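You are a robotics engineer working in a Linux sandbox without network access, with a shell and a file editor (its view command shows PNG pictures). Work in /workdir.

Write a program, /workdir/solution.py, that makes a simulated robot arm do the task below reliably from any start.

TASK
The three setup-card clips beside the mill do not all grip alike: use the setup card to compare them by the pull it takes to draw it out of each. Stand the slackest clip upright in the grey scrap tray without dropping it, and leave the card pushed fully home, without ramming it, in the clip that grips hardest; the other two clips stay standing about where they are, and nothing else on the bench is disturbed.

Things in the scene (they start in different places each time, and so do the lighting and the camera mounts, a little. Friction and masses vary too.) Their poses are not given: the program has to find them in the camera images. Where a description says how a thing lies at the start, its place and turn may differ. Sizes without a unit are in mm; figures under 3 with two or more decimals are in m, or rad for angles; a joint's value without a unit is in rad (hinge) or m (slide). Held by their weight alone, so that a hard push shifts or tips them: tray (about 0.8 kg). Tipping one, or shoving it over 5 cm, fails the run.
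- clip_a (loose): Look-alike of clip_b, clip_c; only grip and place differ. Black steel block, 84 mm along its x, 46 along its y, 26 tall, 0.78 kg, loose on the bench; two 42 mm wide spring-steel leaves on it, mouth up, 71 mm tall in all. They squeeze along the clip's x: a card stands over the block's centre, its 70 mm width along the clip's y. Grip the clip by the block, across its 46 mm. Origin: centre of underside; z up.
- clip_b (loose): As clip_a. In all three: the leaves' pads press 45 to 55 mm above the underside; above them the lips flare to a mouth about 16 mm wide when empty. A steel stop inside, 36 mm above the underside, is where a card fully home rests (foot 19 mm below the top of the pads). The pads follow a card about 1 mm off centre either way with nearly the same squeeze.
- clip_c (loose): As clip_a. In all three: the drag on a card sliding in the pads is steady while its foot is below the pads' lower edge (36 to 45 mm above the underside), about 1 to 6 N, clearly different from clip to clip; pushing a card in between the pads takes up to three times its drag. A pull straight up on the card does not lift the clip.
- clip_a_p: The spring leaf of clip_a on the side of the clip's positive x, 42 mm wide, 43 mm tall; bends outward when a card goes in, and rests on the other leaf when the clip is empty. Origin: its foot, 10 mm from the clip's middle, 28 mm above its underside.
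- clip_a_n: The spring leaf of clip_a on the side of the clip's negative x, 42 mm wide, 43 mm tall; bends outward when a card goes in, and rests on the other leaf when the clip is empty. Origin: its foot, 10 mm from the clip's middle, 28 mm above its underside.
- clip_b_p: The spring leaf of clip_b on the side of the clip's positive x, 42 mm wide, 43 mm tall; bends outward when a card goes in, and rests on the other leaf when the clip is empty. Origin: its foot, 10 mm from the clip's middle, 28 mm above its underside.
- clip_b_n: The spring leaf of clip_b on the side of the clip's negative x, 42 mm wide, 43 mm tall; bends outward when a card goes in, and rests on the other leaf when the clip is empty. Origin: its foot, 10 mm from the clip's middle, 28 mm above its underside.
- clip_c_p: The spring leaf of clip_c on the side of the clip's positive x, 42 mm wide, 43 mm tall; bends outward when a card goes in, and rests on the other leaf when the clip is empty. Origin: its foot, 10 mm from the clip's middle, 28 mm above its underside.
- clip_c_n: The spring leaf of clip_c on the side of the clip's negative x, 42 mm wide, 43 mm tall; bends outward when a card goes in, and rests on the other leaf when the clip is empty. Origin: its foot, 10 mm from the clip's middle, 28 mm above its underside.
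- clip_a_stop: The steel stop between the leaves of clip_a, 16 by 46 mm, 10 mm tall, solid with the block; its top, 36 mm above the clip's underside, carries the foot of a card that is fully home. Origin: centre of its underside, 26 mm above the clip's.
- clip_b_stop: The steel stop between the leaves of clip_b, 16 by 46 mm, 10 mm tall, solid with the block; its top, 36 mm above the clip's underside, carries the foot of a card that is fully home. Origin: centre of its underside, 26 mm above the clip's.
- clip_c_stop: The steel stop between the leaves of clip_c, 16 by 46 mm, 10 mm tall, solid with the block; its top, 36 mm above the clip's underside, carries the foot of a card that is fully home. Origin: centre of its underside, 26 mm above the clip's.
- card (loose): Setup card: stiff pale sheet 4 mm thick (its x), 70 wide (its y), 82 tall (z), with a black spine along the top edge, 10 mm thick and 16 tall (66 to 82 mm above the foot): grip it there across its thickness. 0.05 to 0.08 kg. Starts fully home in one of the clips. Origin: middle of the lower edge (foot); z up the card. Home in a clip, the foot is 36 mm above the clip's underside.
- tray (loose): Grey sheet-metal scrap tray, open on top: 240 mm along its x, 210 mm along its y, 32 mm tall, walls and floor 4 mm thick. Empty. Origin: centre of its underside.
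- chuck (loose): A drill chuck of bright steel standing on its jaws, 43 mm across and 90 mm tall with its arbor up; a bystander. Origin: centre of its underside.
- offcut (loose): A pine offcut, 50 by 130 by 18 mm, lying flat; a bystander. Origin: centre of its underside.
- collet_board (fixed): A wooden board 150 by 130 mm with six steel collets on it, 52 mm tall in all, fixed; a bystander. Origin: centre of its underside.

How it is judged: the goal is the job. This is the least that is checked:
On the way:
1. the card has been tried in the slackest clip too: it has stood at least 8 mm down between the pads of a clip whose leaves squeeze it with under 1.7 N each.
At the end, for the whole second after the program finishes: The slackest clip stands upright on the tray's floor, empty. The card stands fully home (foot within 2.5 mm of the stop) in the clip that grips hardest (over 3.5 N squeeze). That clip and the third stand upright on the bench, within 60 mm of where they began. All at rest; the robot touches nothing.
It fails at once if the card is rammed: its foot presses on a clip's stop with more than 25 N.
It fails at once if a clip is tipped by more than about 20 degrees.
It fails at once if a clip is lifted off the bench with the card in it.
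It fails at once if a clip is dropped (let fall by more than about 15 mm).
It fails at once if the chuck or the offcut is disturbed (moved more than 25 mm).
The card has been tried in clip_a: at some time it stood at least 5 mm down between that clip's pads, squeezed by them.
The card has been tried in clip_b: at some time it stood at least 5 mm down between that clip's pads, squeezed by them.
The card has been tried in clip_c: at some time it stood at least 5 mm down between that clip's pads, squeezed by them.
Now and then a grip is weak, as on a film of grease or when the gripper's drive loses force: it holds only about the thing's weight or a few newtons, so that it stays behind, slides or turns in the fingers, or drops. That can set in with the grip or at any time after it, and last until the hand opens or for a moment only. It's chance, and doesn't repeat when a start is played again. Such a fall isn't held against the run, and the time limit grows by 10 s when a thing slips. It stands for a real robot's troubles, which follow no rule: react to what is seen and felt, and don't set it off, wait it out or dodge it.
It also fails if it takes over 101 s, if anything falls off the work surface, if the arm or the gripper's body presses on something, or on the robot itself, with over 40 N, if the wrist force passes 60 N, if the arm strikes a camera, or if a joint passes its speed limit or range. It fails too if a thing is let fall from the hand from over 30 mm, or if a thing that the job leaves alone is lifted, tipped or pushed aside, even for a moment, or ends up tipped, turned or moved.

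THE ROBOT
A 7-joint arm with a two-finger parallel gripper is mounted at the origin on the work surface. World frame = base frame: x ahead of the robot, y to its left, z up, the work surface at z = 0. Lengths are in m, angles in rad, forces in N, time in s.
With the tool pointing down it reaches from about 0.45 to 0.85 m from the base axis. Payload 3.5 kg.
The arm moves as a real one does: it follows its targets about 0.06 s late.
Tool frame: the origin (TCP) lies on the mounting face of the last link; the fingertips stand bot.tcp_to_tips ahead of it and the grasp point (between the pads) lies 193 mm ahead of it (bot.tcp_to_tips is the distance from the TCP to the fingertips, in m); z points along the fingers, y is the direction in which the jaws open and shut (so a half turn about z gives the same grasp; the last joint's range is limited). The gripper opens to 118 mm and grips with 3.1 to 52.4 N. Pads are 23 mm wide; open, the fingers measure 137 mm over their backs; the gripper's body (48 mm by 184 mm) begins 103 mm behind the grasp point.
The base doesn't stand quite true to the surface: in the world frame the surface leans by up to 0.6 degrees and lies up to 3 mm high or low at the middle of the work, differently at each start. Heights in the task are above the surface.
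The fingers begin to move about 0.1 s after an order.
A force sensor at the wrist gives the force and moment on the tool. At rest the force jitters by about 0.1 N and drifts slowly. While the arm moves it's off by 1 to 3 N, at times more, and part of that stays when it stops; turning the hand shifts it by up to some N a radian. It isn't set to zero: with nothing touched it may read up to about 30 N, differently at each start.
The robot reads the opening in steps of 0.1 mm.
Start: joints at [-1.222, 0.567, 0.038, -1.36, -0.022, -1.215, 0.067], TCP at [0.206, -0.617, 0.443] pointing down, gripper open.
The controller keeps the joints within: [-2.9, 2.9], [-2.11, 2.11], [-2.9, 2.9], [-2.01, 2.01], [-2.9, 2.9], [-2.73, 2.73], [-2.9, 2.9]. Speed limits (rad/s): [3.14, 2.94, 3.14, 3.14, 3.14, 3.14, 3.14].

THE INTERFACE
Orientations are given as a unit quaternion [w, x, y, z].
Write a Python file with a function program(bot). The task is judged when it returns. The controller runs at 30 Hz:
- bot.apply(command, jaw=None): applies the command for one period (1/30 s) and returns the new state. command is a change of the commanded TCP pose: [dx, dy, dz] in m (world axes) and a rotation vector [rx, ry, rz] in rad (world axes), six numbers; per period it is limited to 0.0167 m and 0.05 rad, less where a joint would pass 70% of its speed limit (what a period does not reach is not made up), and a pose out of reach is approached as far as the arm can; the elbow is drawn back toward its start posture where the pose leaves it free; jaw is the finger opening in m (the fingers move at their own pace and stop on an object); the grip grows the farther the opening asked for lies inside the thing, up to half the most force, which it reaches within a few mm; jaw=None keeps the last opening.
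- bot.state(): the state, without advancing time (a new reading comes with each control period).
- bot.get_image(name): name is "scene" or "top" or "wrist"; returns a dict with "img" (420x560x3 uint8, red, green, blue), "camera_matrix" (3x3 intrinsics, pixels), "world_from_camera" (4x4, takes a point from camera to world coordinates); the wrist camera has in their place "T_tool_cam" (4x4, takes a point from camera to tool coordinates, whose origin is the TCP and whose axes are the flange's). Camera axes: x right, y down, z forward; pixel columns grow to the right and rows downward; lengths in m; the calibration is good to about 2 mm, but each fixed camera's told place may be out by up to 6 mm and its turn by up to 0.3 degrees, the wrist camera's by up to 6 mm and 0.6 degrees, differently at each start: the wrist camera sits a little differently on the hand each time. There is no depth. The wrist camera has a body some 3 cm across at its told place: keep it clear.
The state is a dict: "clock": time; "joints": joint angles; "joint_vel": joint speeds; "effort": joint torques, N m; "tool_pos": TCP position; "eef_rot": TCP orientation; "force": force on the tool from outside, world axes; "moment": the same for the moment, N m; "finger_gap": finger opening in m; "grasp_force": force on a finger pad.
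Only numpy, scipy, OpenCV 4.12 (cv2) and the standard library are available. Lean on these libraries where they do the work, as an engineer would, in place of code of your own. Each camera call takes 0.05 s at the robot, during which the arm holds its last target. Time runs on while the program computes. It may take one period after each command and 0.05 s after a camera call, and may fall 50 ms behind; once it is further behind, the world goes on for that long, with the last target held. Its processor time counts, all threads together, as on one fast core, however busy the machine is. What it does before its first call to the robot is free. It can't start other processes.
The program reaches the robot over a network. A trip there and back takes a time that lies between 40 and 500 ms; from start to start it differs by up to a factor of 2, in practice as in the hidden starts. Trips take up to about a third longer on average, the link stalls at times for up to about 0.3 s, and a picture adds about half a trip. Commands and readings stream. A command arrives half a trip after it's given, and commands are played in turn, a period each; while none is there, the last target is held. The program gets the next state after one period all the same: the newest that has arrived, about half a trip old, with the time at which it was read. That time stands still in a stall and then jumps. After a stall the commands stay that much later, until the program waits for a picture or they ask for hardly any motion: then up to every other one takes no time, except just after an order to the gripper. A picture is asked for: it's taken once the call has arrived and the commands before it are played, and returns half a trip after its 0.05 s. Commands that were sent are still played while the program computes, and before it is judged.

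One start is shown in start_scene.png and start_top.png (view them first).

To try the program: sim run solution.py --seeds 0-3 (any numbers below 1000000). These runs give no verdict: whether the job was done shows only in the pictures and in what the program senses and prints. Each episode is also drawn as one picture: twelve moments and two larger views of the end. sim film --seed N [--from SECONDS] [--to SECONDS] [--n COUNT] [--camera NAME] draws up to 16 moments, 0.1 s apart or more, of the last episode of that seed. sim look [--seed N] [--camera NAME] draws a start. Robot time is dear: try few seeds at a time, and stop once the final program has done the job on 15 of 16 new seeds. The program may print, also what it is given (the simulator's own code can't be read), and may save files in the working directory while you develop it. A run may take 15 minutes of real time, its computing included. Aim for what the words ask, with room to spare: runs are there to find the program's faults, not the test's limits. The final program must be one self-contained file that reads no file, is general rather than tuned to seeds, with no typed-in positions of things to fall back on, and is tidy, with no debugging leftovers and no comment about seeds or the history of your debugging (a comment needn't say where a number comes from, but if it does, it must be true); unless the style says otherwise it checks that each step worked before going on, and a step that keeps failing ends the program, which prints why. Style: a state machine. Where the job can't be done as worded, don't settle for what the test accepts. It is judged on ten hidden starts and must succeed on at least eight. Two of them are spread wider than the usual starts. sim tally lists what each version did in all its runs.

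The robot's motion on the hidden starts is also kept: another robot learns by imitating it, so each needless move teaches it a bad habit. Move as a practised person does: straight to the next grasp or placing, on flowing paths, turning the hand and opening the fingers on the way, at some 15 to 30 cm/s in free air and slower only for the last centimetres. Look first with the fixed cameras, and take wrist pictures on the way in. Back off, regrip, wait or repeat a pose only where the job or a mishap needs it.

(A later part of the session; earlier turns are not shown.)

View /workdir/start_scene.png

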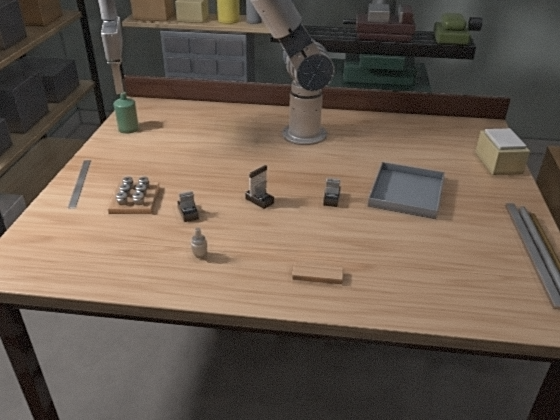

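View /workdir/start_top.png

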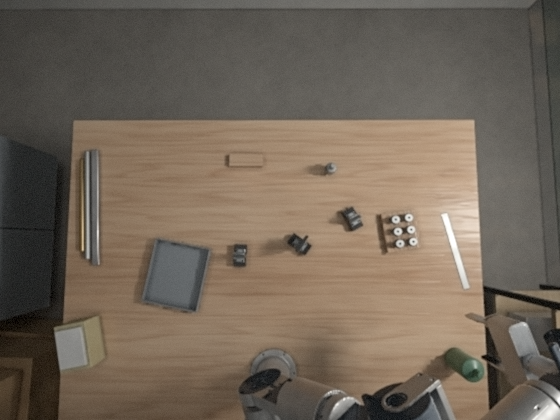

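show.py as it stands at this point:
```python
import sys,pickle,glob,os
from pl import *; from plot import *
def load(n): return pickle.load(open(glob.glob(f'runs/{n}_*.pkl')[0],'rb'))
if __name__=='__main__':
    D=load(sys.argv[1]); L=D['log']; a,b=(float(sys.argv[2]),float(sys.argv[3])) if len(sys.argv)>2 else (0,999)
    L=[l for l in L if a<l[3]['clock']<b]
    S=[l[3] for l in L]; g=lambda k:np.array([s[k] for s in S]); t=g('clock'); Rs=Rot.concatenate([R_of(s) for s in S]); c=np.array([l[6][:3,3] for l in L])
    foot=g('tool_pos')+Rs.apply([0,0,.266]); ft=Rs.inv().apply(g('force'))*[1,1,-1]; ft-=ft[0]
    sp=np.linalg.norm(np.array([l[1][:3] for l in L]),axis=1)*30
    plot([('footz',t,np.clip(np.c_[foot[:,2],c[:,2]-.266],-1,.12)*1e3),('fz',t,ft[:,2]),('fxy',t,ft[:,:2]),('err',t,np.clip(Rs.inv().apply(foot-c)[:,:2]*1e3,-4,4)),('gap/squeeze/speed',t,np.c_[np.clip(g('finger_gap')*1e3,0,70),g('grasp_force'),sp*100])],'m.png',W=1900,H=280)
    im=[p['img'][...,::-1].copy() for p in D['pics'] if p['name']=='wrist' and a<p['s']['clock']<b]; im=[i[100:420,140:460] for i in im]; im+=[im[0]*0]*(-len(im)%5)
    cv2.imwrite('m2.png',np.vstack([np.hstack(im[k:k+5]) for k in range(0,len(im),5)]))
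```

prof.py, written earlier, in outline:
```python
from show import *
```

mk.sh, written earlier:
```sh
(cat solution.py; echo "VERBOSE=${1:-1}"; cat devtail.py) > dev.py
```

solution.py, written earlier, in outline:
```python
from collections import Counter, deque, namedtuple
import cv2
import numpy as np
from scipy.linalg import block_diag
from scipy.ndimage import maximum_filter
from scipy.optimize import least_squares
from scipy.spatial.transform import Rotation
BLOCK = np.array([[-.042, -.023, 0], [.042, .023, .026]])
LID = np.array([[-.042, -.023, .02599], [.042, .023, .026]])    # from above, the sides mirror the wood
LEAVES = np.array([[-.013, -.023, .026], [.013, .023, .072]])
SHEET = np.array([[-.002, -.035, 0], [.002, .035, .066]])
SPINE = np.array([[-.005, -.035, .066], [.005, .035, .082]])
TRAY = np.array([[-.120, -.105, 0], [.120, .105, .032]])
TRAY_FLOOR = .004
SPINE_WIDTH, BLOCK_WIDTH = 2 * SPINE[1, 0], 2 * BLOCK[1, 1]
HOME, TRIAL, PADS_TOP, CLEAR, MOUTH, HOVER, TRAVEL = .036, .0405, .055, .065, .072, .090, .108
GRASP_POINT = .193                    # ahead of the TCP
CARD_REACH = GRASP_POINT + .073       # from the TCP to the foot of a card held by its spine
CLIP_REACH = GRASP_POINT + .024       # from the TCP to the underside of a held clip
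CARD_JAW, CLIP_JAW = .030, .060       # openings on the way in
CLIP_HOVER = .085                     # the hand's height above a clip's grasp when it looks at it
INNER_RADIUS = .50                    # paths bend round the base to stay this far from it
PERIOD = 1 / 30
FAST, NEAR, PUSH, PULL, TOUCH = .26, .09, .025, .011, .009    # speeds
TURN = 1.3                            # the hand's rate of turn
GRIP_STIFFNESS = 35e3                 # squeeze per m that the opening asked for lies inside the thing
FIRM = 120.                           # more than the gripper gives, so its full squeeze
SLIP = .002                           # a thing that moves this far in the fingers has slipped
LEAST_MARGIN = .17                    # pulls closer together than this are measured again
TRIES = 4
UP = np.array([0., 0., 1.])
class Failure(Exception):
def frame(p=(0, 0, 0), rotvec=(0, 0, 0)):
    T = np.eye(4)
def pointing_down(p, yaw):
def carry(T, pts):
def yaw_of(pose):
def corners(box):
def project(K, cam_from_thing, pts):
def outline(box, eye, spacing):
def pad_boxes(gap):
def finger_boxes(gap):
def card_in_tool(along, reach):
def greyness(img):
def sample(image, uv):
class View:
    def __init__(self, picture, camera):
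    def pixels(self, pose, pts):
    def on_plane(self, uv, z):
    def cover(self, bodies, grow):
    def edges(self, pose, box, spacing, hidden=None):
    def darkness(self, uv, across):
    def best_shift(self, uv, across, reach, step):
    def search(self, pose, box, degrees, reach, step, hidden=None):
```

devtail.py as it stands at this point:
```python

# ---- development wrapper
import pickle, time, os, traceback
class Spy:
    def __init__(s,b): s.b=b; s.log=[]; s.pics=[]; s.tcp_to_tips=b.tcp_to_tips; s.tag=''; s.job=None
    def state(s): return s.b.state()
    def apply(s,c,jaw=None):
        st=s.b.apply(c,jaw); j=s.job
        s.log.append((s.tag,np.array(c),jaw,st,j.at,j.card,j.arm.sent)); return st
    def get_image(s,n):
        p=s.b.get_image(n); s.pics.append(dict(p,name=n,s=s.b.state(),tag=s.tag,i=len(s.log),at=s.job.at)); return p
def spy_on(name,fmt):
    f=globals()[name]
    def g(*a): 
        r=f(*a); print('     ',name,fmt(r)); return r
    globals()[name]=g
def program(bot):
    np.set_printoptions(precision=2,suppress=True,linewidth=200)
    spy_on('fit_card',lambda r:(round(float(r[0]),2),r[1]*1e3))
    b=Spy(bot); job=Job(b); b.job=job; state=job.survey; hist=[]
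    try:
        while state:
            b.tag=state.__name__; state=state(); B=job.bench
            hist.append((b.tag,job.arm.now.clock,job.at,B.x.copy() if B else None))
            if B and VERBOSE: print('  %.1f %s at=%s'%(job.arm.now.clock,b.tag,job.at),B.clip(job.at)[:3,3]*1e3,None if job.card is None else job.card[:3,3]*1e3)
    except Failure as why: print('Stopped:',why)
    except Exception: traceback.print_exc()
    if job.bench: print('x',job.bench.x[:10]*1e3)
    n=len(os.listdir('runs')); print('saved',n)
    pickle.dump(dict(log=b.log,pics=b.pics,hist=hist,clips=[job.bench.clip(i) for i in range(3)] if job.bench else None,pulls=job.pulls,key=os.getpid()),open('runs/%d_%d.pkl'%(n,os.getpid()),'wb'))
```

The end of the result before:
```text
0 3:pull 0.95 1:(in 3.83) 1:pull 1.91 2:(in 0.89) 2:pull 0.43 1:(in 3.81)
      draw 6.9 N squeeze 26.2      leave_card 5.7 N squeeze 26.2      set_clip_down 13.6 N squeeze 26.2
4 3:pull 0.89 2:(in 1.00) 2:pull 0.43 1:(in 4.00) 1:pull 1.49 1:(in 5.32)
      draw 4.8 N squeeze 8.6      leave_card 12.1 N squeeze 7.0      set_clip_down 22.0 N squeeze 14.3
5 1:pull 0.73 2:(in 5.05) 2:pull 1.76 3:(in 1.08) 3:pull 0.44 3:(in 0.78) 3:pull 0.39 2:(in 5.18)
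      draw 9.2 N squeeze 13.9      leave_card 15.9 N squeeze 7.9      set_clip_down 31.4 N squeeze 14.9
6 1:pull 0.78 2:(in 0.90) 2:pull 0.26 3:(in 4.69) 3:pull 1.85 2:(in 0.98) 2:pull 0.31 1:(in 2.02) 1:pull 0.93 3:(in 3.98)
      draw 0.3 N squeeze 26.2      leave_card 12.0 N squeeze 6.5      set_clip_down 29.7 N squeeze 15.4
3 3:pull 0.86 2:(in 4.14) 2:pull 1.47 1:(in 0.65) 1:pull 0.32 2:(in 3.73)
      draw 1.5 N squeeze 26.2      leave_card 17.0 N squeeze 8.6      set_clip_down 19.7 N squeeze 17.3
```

```bash
cd /workdir; sed -i "s/^    spy_on('fit_card'/    VERBOSE and spy_on('fit_card'/" devtail.py; sh mk.sh 0; sim run dev.py --seeds 5-10
```

```text
seed 5: ran (38.87 s, 0.22 s of it while the program computed)
  peaks (forces smoothed over 0.04 s; joint_speed as a share of its limit): {'wrist_N': 22.72, 'joint_speed': 0.2}
  printed:
    8.6 s: clip 1 takes a pull of 0.92 N
    15.2 s: clip 2 takes a pull of 1.77 N
    22.6 s: clip 3 takes a pull of 0.24 N
    37.5 s: done; clip 3 is in the tray, the card in clip 2
    x [ -2.97   3.66  -1.14   1.1    1.39  -8.    -3.77  -1.3    4.12 296.35]
    saved 7
seed 6: ran (49.48 s, 0.2 s of it while the program computed)
  peaks (forces smoothed over 0.04 s; joint_speed as a share of its limit): {'wrist_N': 30.45, 'joint_speed': 0.44}
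  printed:
    9.5 s: clip 2 takes a pull of 0.89 N
    13.1 s: the card slid in the fingers
    19.5 s: clip 3 takes a pull of 0.39 N
    26.9 s: clip 2 takes a pull of 0.78 N
    34.2 s: clip 1 takes a pull of 1.77 N
    48.1 s: done; clip 3 is in the tray, the card in clip 1
    x [ -0.69  -2.63   1.83  -0.08  -5.66  13.73   2.69  -8.21   2.8  308.97]
    saved 10
seed 7: ran (38.78 s, 0.2 s of it while the program computed)
  peaks (forces smoothed over 0.04 s; joint_speed as a share of its limit): {'wrist_N': 19.98, 'joint_speed': 0.41}
  printed:
    8.1 s: clip 1 takes a pull of 0.95 N
    16.2 s: clip 2 takes a pull of 1.97 N
    23.3 s: clip 3 takes a pull of 0.51 N
    37.4 s: done; clip 3 is in the tray, the card in clip 2
    x [  0.77  -1.34   1.35   3.77  -1.05   1.83  -1.71  -3.16   9.6  282.03]
    saved 8
seed 8: ran (40.65 s, 0.21 s of it while the program computed)
  peaks (forces smoothed over 0.04 s; joint_speed as a share of its limit): {'wrist_N': 18.72, 'joint_speed': 0.44}
  printed:
    9.2 s: clip 1 takes a pull of 0.94 N
    15.8 s: clip 3 takes a pull of 1.54 N
    23.0 s: clip 2 takes a pull of 0.49 N
    39.2 s: done; clip 2 is in the tray, the card in clip 3
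    x [  1.01  -2.84   0.92   1.4   -2.13  -8.13  -2.58  -3.39   0.36 290.78]
    saved 9
seed 9: ran (41.1 s, 0.19 s of it while the program computed)
  peaks (forces smoothed over 0.04 s; joint_speed as a share of its limit): {'wrist_N': 19.65, 'joint_speed': 0.41}
  printed:
    8.3 s: clip 1 takes a pull of 0.80 N
    15.1 s: clip 2 takes a pull of 1.46 N
    22.0 s: clip 3 takes a pull of 0.33 N
    31.5 s: the clip stayed behind
    39.7 s: done; clip 3 is in the tray, the card in clip 2
    x [ -3.46  -1.78   1.7   -1.73  -0.81  -3.05  -2.93   0.31  -4.87 226.14]
    saved 12
seed 10: ran (49.24 s, 0.2 s of it while the program computed)
  peaks (forces smoothed over 0.04 s; joint_speed as a share of its limit): {'wrist_N': 23.01, 'joint_speed': 0.38}
  printed:
    8.5 s: clip 1 takes a pull of 0.65 N
    12.4 s: the card slid in the fingers
    19.7 s: clip 3 takes a pull of 1.72 N
    26.4 s: clip 1 takes a pull of 0.89 N
    33.9 s: clip 2 takes a pull of 0.41 N
    47.9 s: done; clip 2 is in the tray, the card in clip 3
    x [ -0.32  -3.43  -1.38   3.22  11.51 -12.32  -3.16   0.04   0.13 265.64]
    saved 11
seed 5 drawn, picture: /workdir/pics/film_16_5.png
seed 6 drawn, picture: /workdir/pics/film_16_6.png
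seed 7 drawn, picture: /workdir/pics/film_16_7.png
seed 8 drawn, picture: /workdir/pics/film_16_8.png
seed 9 drawn, picture: /workdir/pics/film_16_9.png
seed 10 drawn, picture: /workdir/pics/film_16_10.png
6 run
```

```bash
cd /workdir; for n in 10 11; do python3 show.py $n 2 20; cp m.png a$n.png; cp m2.png b$n.png; done; python3 show.py 12 25 41; python3 -c "
import cv2,numpy as np
cv2.imwrite('m2.png',np.vstack([cv2.imread(f) for f in ('b10.png','b11.png','m2.png')]))
from show import *
for n in (10,11):
  c=None
  for l in load(n)['log']:
    if l[5] is not None and (c is None or np.abs(c-l[5]).max()>1e-5): c=l[5]; print(n,l[0],round(l[3]['clock'],1),(c[:3,3]*1e3).round(1))
"
```

View /workdir/m2.png

View /workdir/a11.png

View /workdir/m.png

```text
10 reach_for_card 0.9 [  0.   0. 266.]
10 draw 6.3 [  1.5   0.  266.1]
10 aim_card 11.8 [  3.    0.  264.1]
10 grip_card 14.2 [  0.   0. 266.]
10 push_home 15.7 [ -1.2   0.  265.5]
10 leave_card 37.9 [ -0.5   0.  262.5]
11 reach_for_card 0.6 [  0.   0. 266.]
11 draw 5.4 [ -3.7   0.  265. ]
11 aim_card 11.2 [ -4.2   0.  269. ]
11 grip_card 13.4 [  0.   0. 266.]
11 push_home 14.9 [ -2.2   0.  266.5]
11 draw 16.5 [ -2.    0.  263.5]
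11 leave_card 39.0 [ -2.2   0.  261.5]
```

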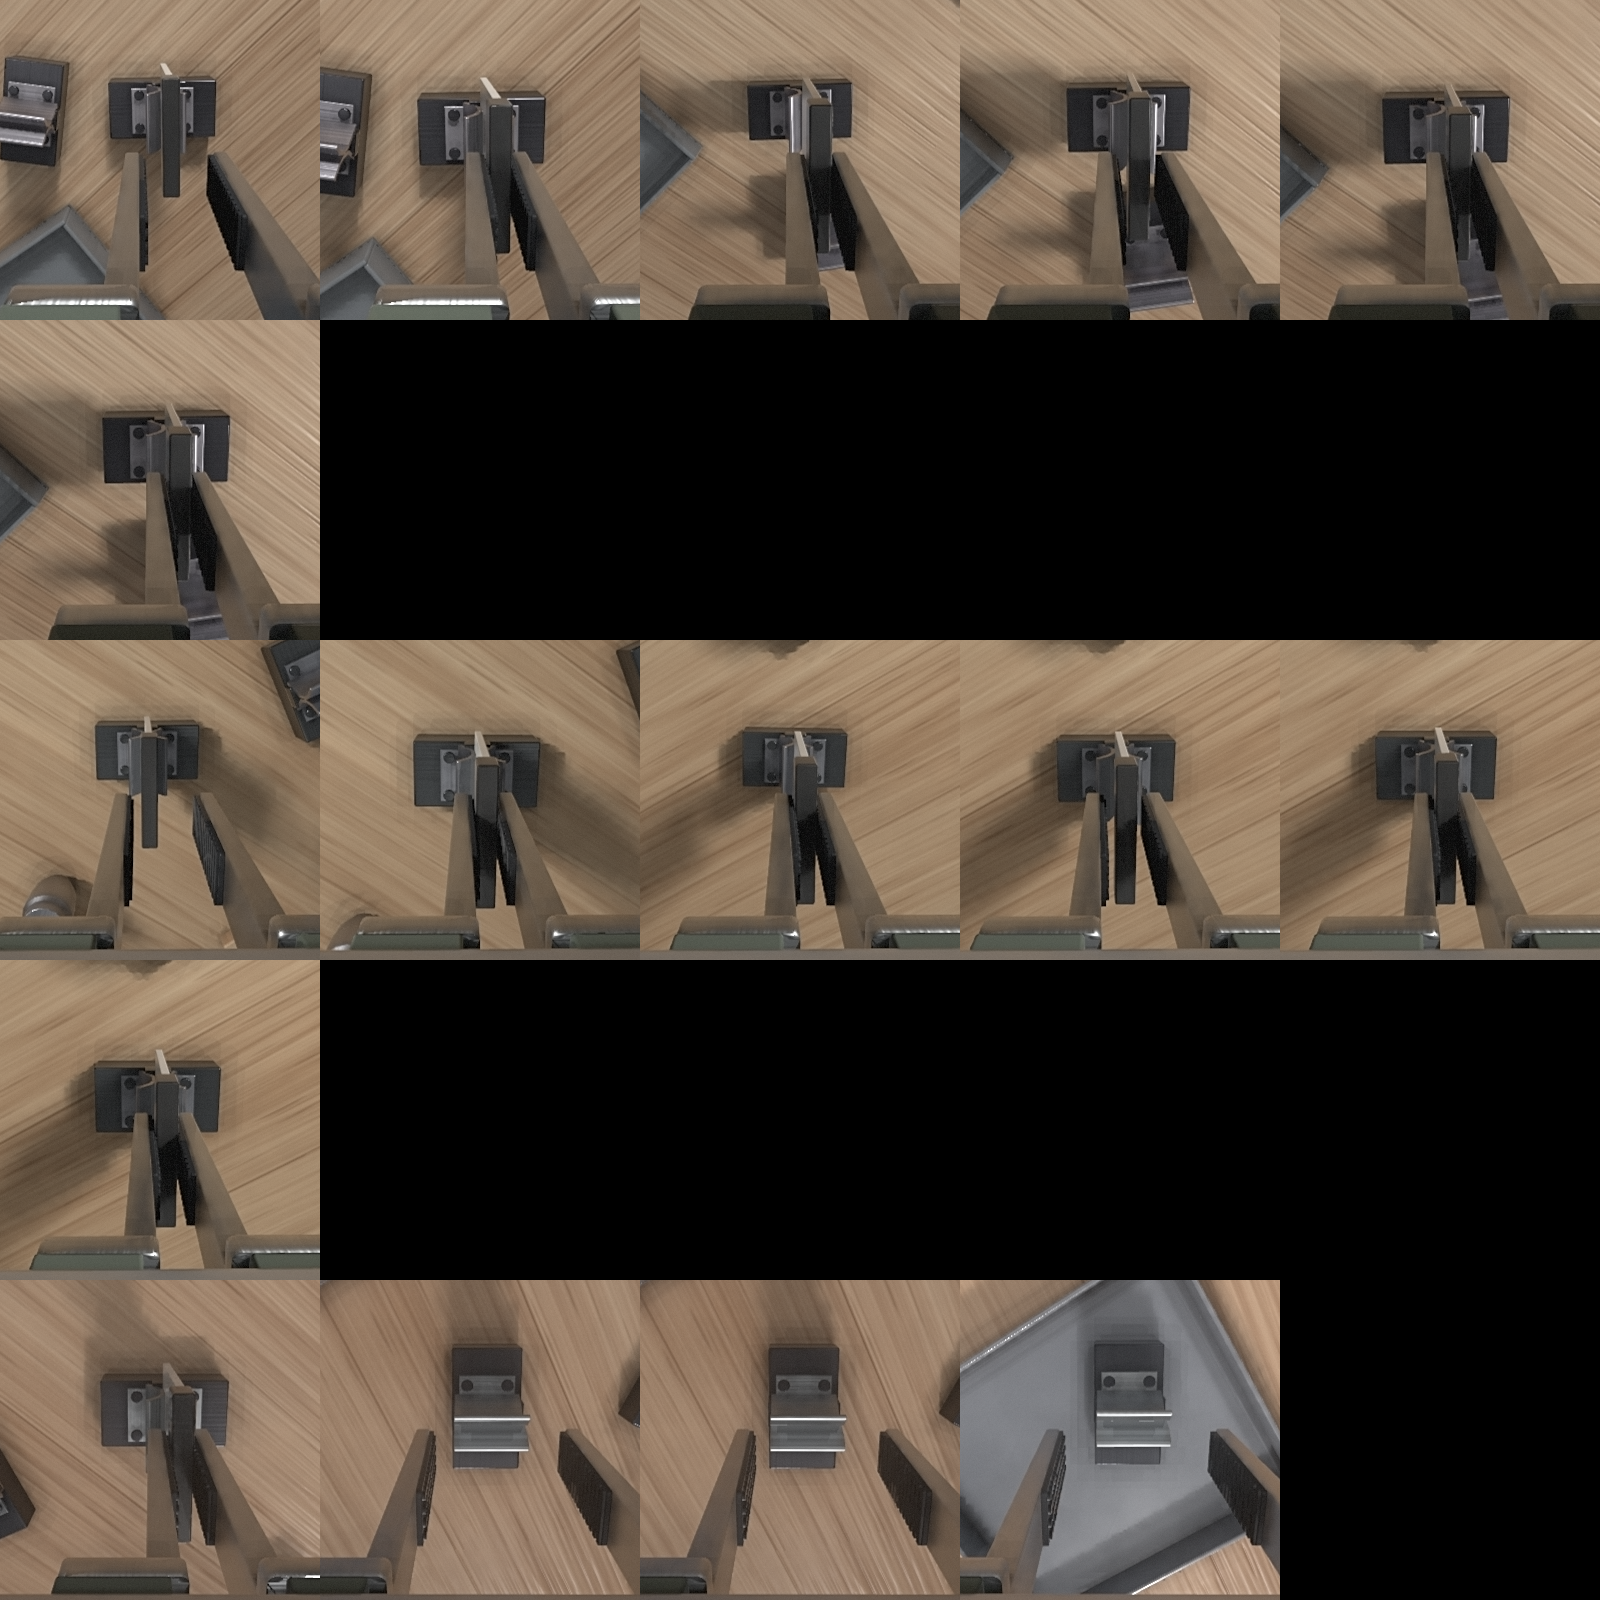

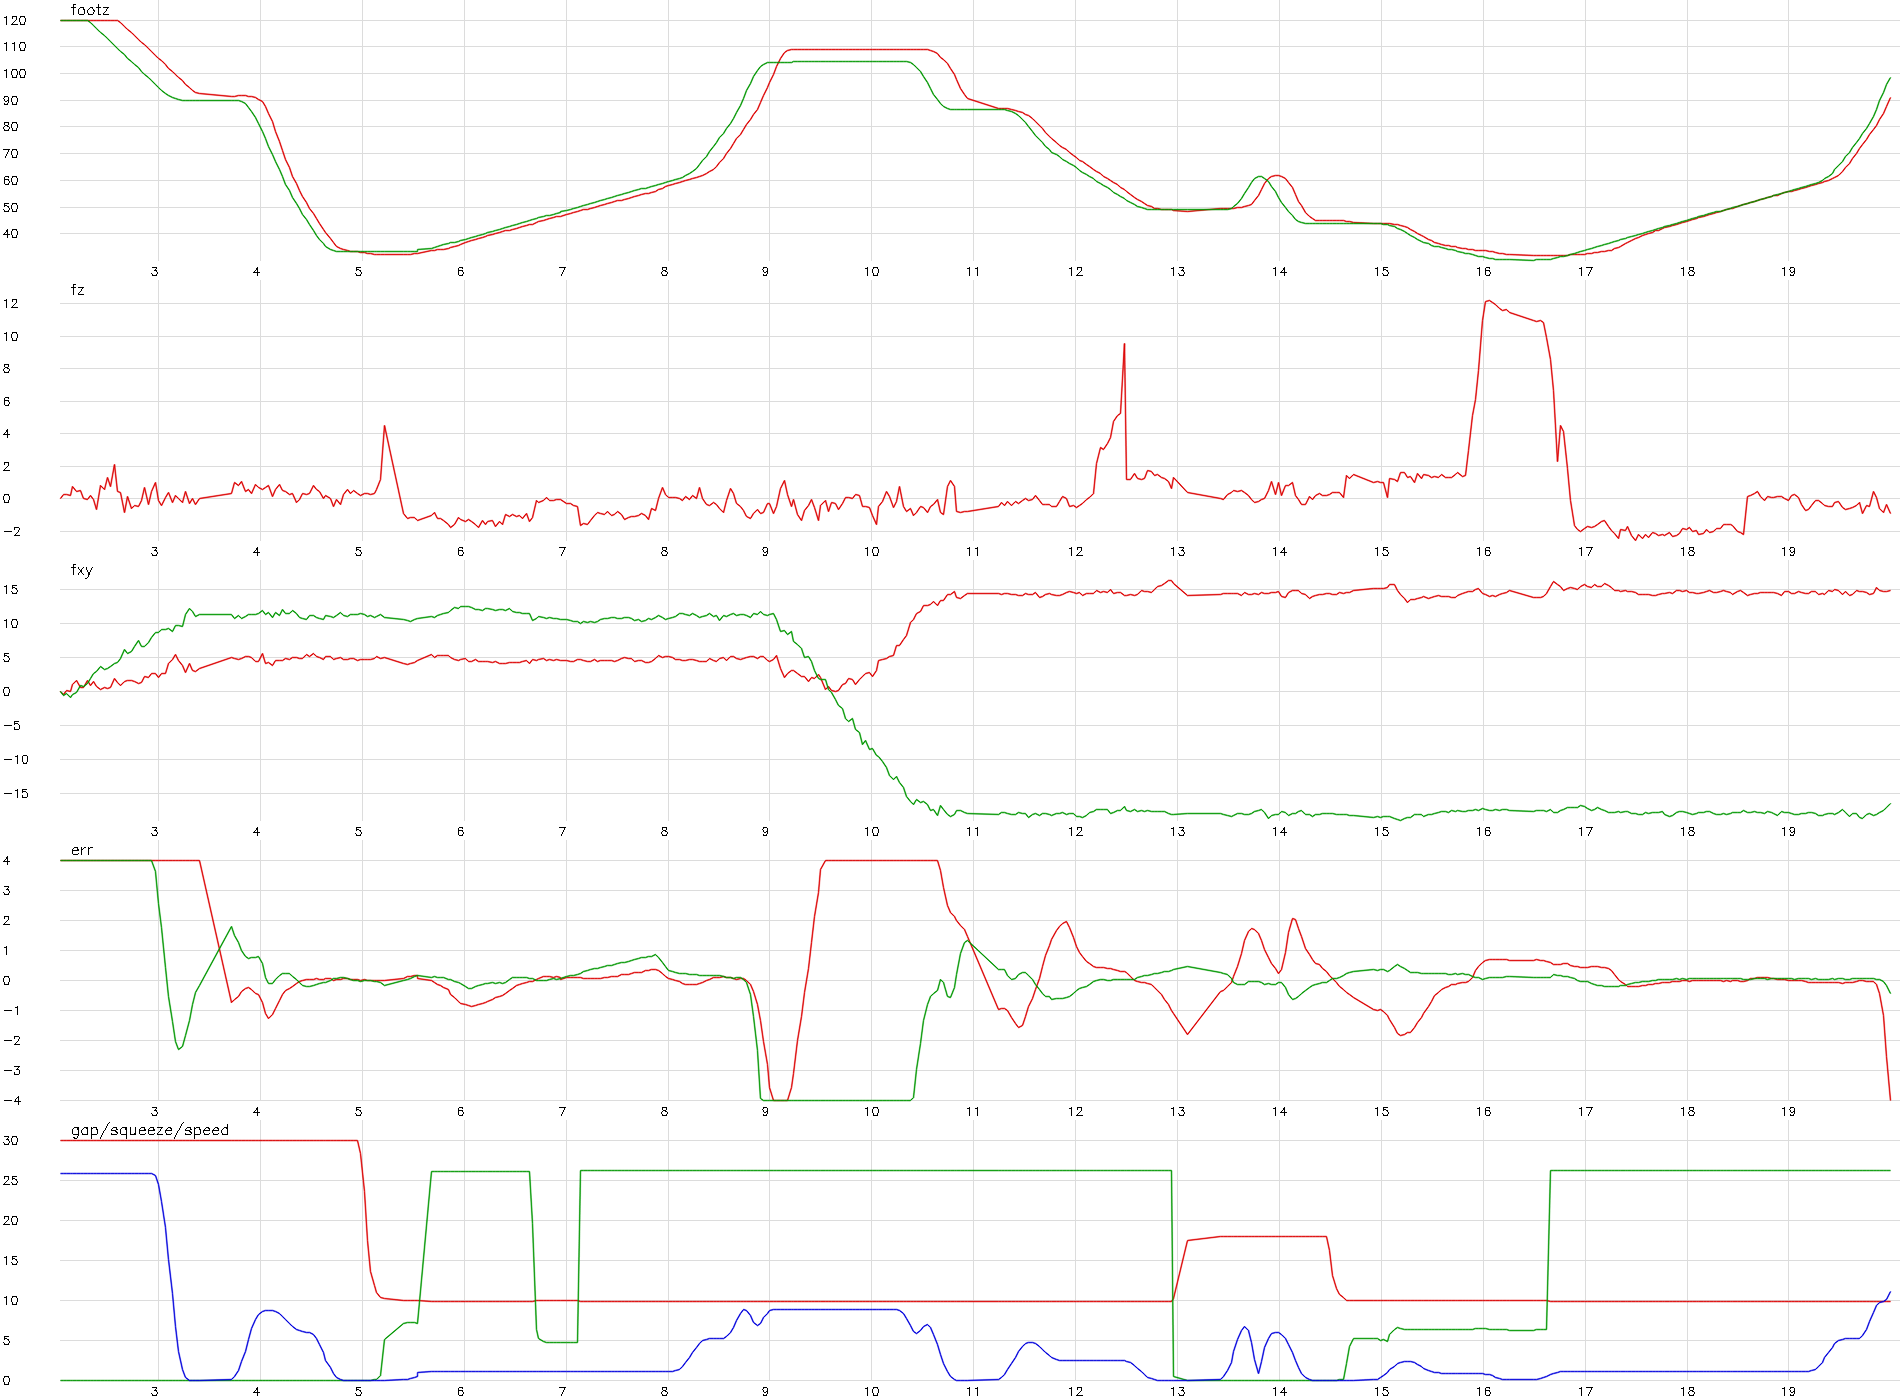

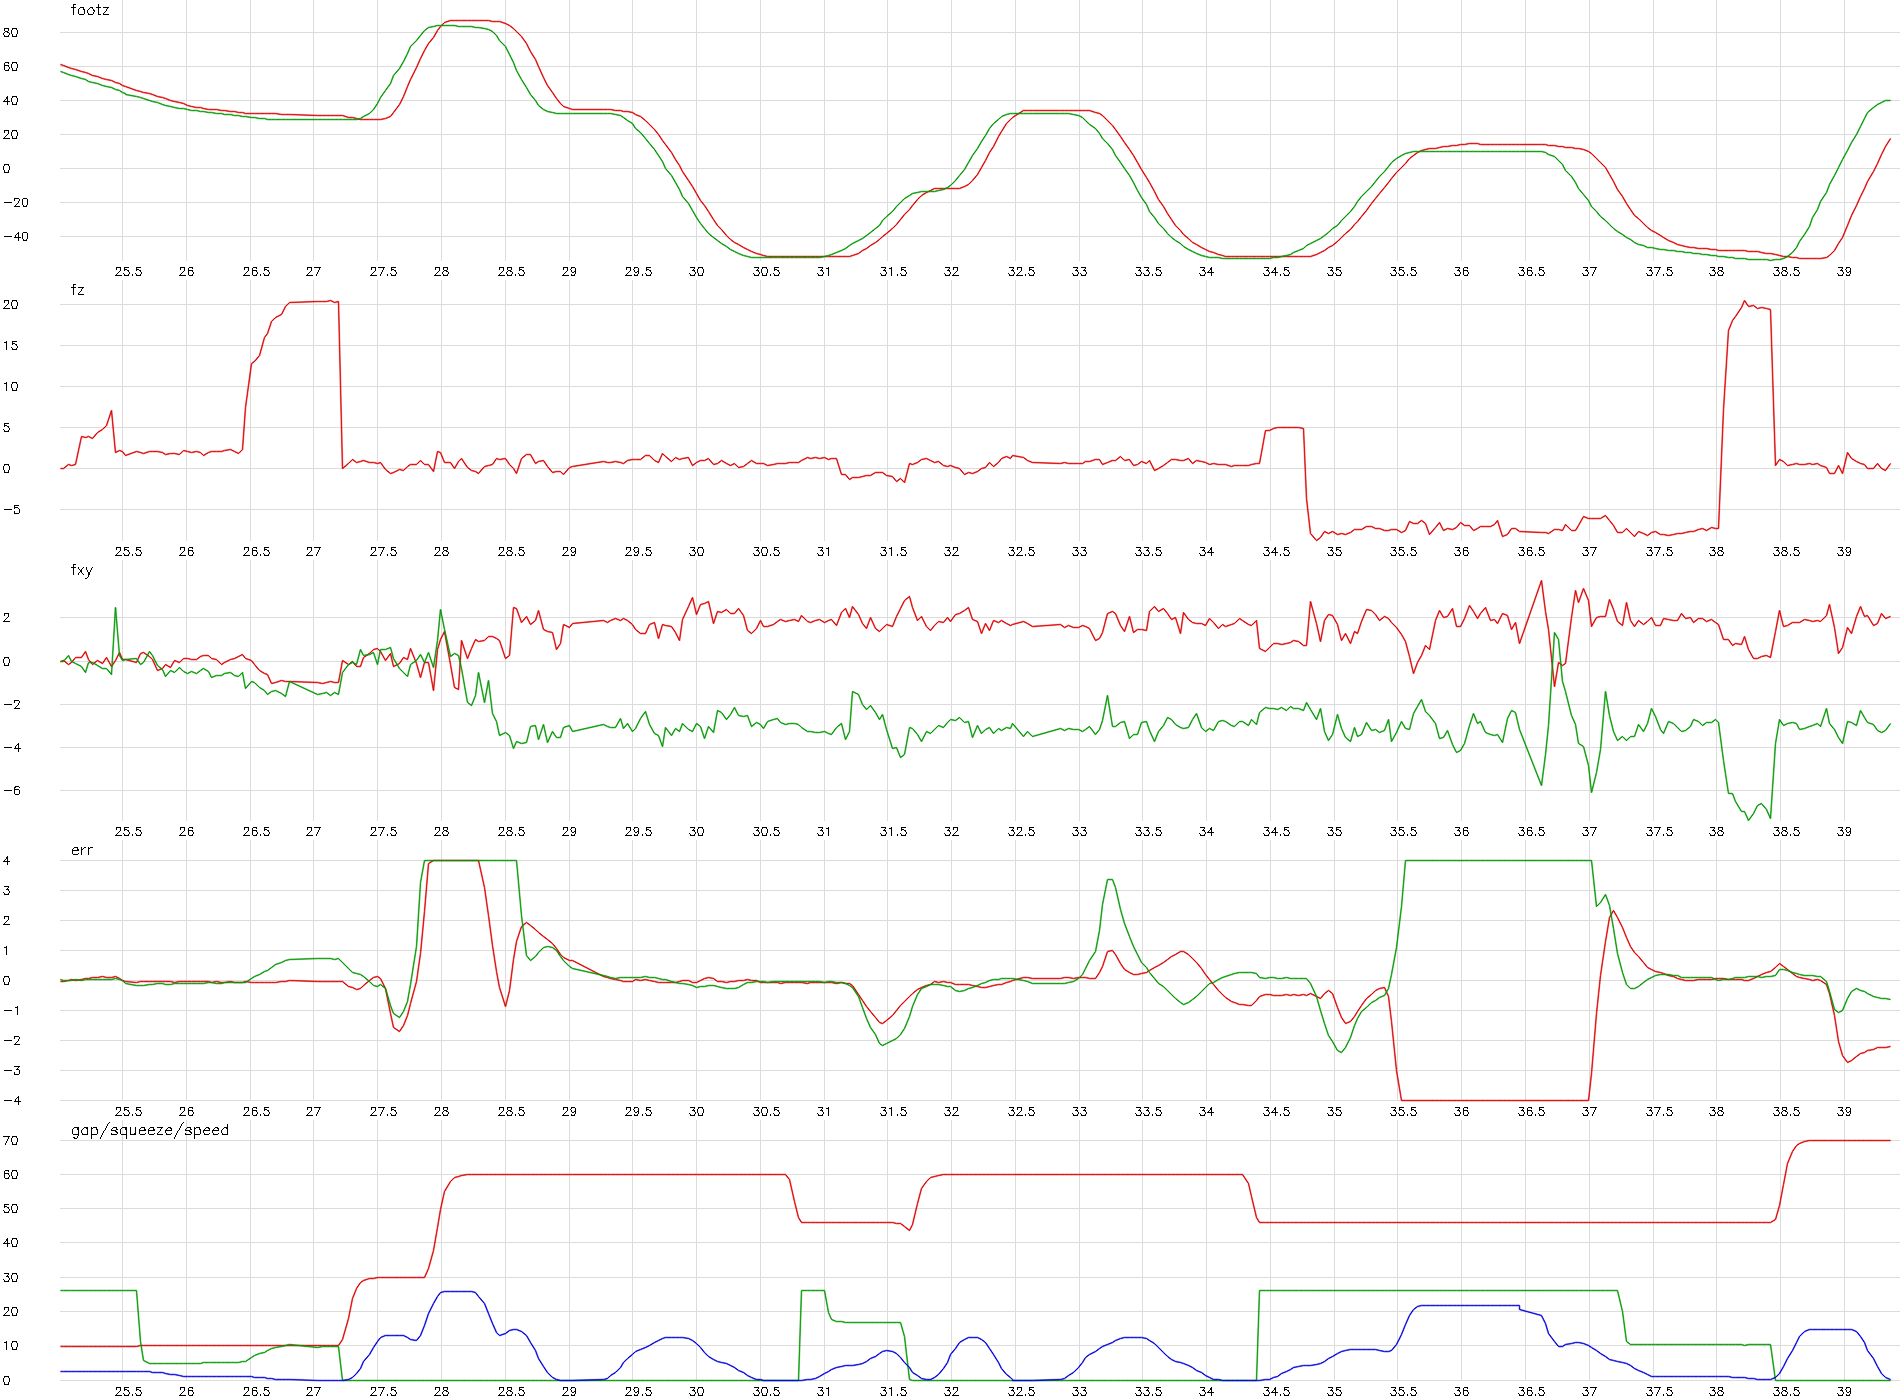

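```bash
cd /workdir; cat > t11.py <<'E'
from prof import *; import solution as S; from solution import *
np.set_printoptions(precision=2,suppress=True,linewidth=200)
def fit(view,pose,img,sc,ac):
    along,rise=(g.ravel() for g in np.meshgrid(np.arange(-.006,.0061,.00025),np.arange(-.025,.035,.0005)))
    shifts=np.c_[0*along,along,rise]; tot=-.1*np.abs(along)/.003-.1*np.tanh(np.abs(rise)/.003); parts=[]
    for side in (-1,1):
        end=np.array([[x,side*.035,.082] for x in (-.002,-.001,0,.001,.002)])
        o=view.pixels(pose,end[2]*[1,1.1,1])-view.pixels(pose,end[2]); o*=ac/np.linalg.norm(o); uv=view.pixels(pose,end+shifts[:,None])
        parts.append(np.tanh((sample(img,uv+o)-sample(img,uv-o))/sc).mean(-1)); tot=tot+parts[-1]
    k=tot.argmax(); z=np.argmin(np.abs(shifts).sum(1)); near=np.abs(shifts).max(1)<.0011
    return shifts[k],tot[k]-tot[near].max(),[p[k] for p in parts]
for n in (0,3,4,5,6,7,8,9,10,11,12):
    D=load(n); W=[p for p in D['pics'] if p['name']=='wrist']
    for name in ('wood','luma'):
        ref=None; out=[]
        for p in W:
            if p['tag'] not in('grip_card','aim_card','insert'): continue
            x=[q[3] for q in D['hist'] if q[1]>=p['s']['clock']][0]; v=View(p,p['T_tool_cam']@frame(x[:3],x[3:6]))
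            img,sc=(v.woodness,.7) if name=='wood' else (np.log(v.luma+15),.4)
            if p['tag']=='grip_card': ref=card_in_tool(0,.266); s,_,q=fit(v,ref,img,sc,1); ref=ref@frame(s); out.append('G(%.1f,%.1f|%.1f %.1f)'%(*s[1:]*1e3,*q))
            else: s,g,q=fit(v,ref,img,sc,1); out.append('%.1f,%.1f'%tuple(s[1:]*1e3)+('!%.2f[%.1f %.1f]'%(g,*q) if g>0 else ''))
        print(n,name,*out)
    L=D['log']; q=[l[3]['grasp_force'] for l in L if l[0] in('carry_card','aim_card','insert')]
    seg=segs(n); k,v=seg[-1]; f=v[:,2]-np.median(v[(v[:,1]<50)&(v[:,1]>42),2]); m=(f>2)&(v[:,1]<43)
    o=[u for kk,u in seg if kk==('out',k[1])][-1]; o=o[(o[:,1]>50)&(o[:,1]<60)]; j=np.diff(o[:,2]).argmax()
    print('    min squeeze %.1f'%min(q),' exit',o[j:j+2,1].mean().round(2),'stop',v[m,1][:1],f[m][:1])
E
python3 t11.py
```

```text
0 wood G(3.5,-1.5|0.5 0.7) 0.5,0.5 0.5,0.5 0.0,0.0 0.0,0.0 0.5,0.5
0 luma G(4.0,-0.5|0.6 0.9) 0.0,-0.5 0.3,0.5 0.0,-0.5 0.0,0.0 0.3,0.5
    min squeeze 26.2  exit 54.28 stop [35.1] [2.18]
3 wood G(-1.0,0.0|0.6 0.6) 0.0,0.0 0.0,0.0 0.0,0.0 0.0,0.0 0.0,0.0
3 luma G(-1.0,0.0|0.8 0.8) 0.0,0.0 0.0,0.0 0.0,0.0 0.0,0.0 0.0,0.0
    min squeeze 26.1  exit 55.55 stop [35.68] [6.97]
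4 wood G(0.3,-2.5|0.7 0.5) 0.0,0.0 0.0,0.0 0.0,0.0 0.0,0.0 0.0,0.0 G(0.3,-0.5|0.8 0.6)
4 luma G(1.0,-1.0|0.9 0.6) 0.0,0.0 0.0,0.0 0.0,0.0 0.0,0.0 0.0,0.0 G(0.3,-0.5|0.9 0.8)
    min squeeze 26.2  exit 57.54 stop [38.23] [6.55]
5 wood G(-1.0,-0.5|0.7 0.5) 0.0,0.0 0.0,0.0 0.0,0.0 0.0,0.0 0.0,0.0 0.0,0.0 0.0,0.0
5 luma G(-1.0,-0.5|0.8 0.7) 0.0,0.0 0.0,0.0 0.0,0.0 0.0,0.0 0.0,0.0 0.0,0.0 0.0,0.0
    min squeeze 26.1  exit 55.98 stop [36.84] [5.89]
6 wood G(-2.7,-1.0|0.5 0.6) -0.2,-1.0 0.0,0.0 -0.2,-1.0 -0.2,-1.0 -0.2,-1.0 -0.2,-1.0 -0.2,-1.0 -0.2,-1.0 -0.2,-1.0
6 luma G(-2.7,-1.0|0.7 0.8) 0.0,0.0 0.0,0.0 0.0,0.0 0.0,0.0 -0.2,-1.0 -0.2,-1.0 0.0,0.0 0.0,0.0 0.0,-0.5
    min squeeze 26.2  exit 55.21 stop [36.] [2.99]
7 wood G(-1.7,-1.0|0.4 0.7) 0.0,0.0 0.0,0.0 -0.2,-1.0 0.0,0.0 0.0,0.0
7 luma G(-1.7,-1.0|0.5 0.8) 0.0,0.0 -0.2,-1.0 -0.2,-1.0 0.0,0.0 0.0,0.0
    min squeeze 26.2  exit 54.66 stop [35.67] [3.96]
8 wood G(0.5,0.5|0.8 0.7) 0.0,0.0 0.0,0.0 0.0,0.0 0.0,0.0 0.0,0.0
8 luma G(0.5,0.5|0.9 0.8) 0.3,0.5 0.0,0.0 0.5,0.5 0.5,0.5 0.3,0.5
    min squeeze 26.2  exit 55.05 stop [35.82] [4.82]
9 wood G(-2.7,-0.5|0.8 0.6) 0.0,0.0 0.0,0.0 0.0,0.0 0.0,0.0 0.0,0.0
9 luma G(-2.7,-0.5|1.0 0.7) 0.0,0.0 0.0,0.0 0.0,0.0 0.0,0.0 0.0,0.0
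    min squeeze 26.1  exit 55.99 stop [36.53] [5.57]
10 wood G(1.5,-3.5|0.5 0.6) 1.5,2.0!0.04[0.3 0.7] G(-0.7,-1.0|0.1 0.7) -1.2,-1.5!0.02[0.3 0.6] -1.2,-1.5!0.02[0.3 0.6] 0.0,0.0 0.0,0.0 0.0,0.0
10 luma G(1.8,-3.0|0.6 0.7) 1.3,1.5!0.06[0.5 0.8] G(-0.7,-1.5|0.3 0.8) -1.2,-1.0!0.00[0.4 0.8] -1.2,-1.0!0.01[0.4 0.8] 0.0,0.5 0.0,0.5 0.0,0.5
    min squeeze 26.1  exit 56.83 stop [37.43] [3.37]
11 wood G(-3.7,-0.5|0.8 0.6) -0.5,-4.0!0.42[0.8 0.5] G(-2.0,-1.0|0.8 0.6) 0.0,1.5!0.00[0.8 0.7] 0.0,1.5!0.00[0.8 0.7] 0.0,1.5!0.01[0.8 0.7] -0.2,1.0 0.0,1.5!0.01[0.8 0.5]
11 luma G(-3.5,0.0|0.9 0.8) -0.7,-4.5!0.62[0.9 0.5] G(-2.0,-1.0|0.9 0.7) 0.0,1.5!0.04[0.9 0.8] 0.0,1.5!0.03[0.9 0.9] 0.0,1.5!0.05[0.9 0.8] 0.0,1.5!0.03[0.7 0.8] 0.3,2.5!0.06[1.0 0.7]
    min squeeze 26.2  exit 56.78 stop [37.75] [6.21]
12 wood G(-1.0,0.0|0.4 0.6) 0.0,0.0 0.0,0.0 0.0,0.0 0.0,0.0 0.0,0.0
12 luma G(-0.7,0.5|0.5 0.7) -0.2,-1.0 0.0,0.0 0.0,0.0 0.0,0.0 0.0,0.0
    min squeeze 26.2  exit 55.91 stop [36.16] [5.45]
```

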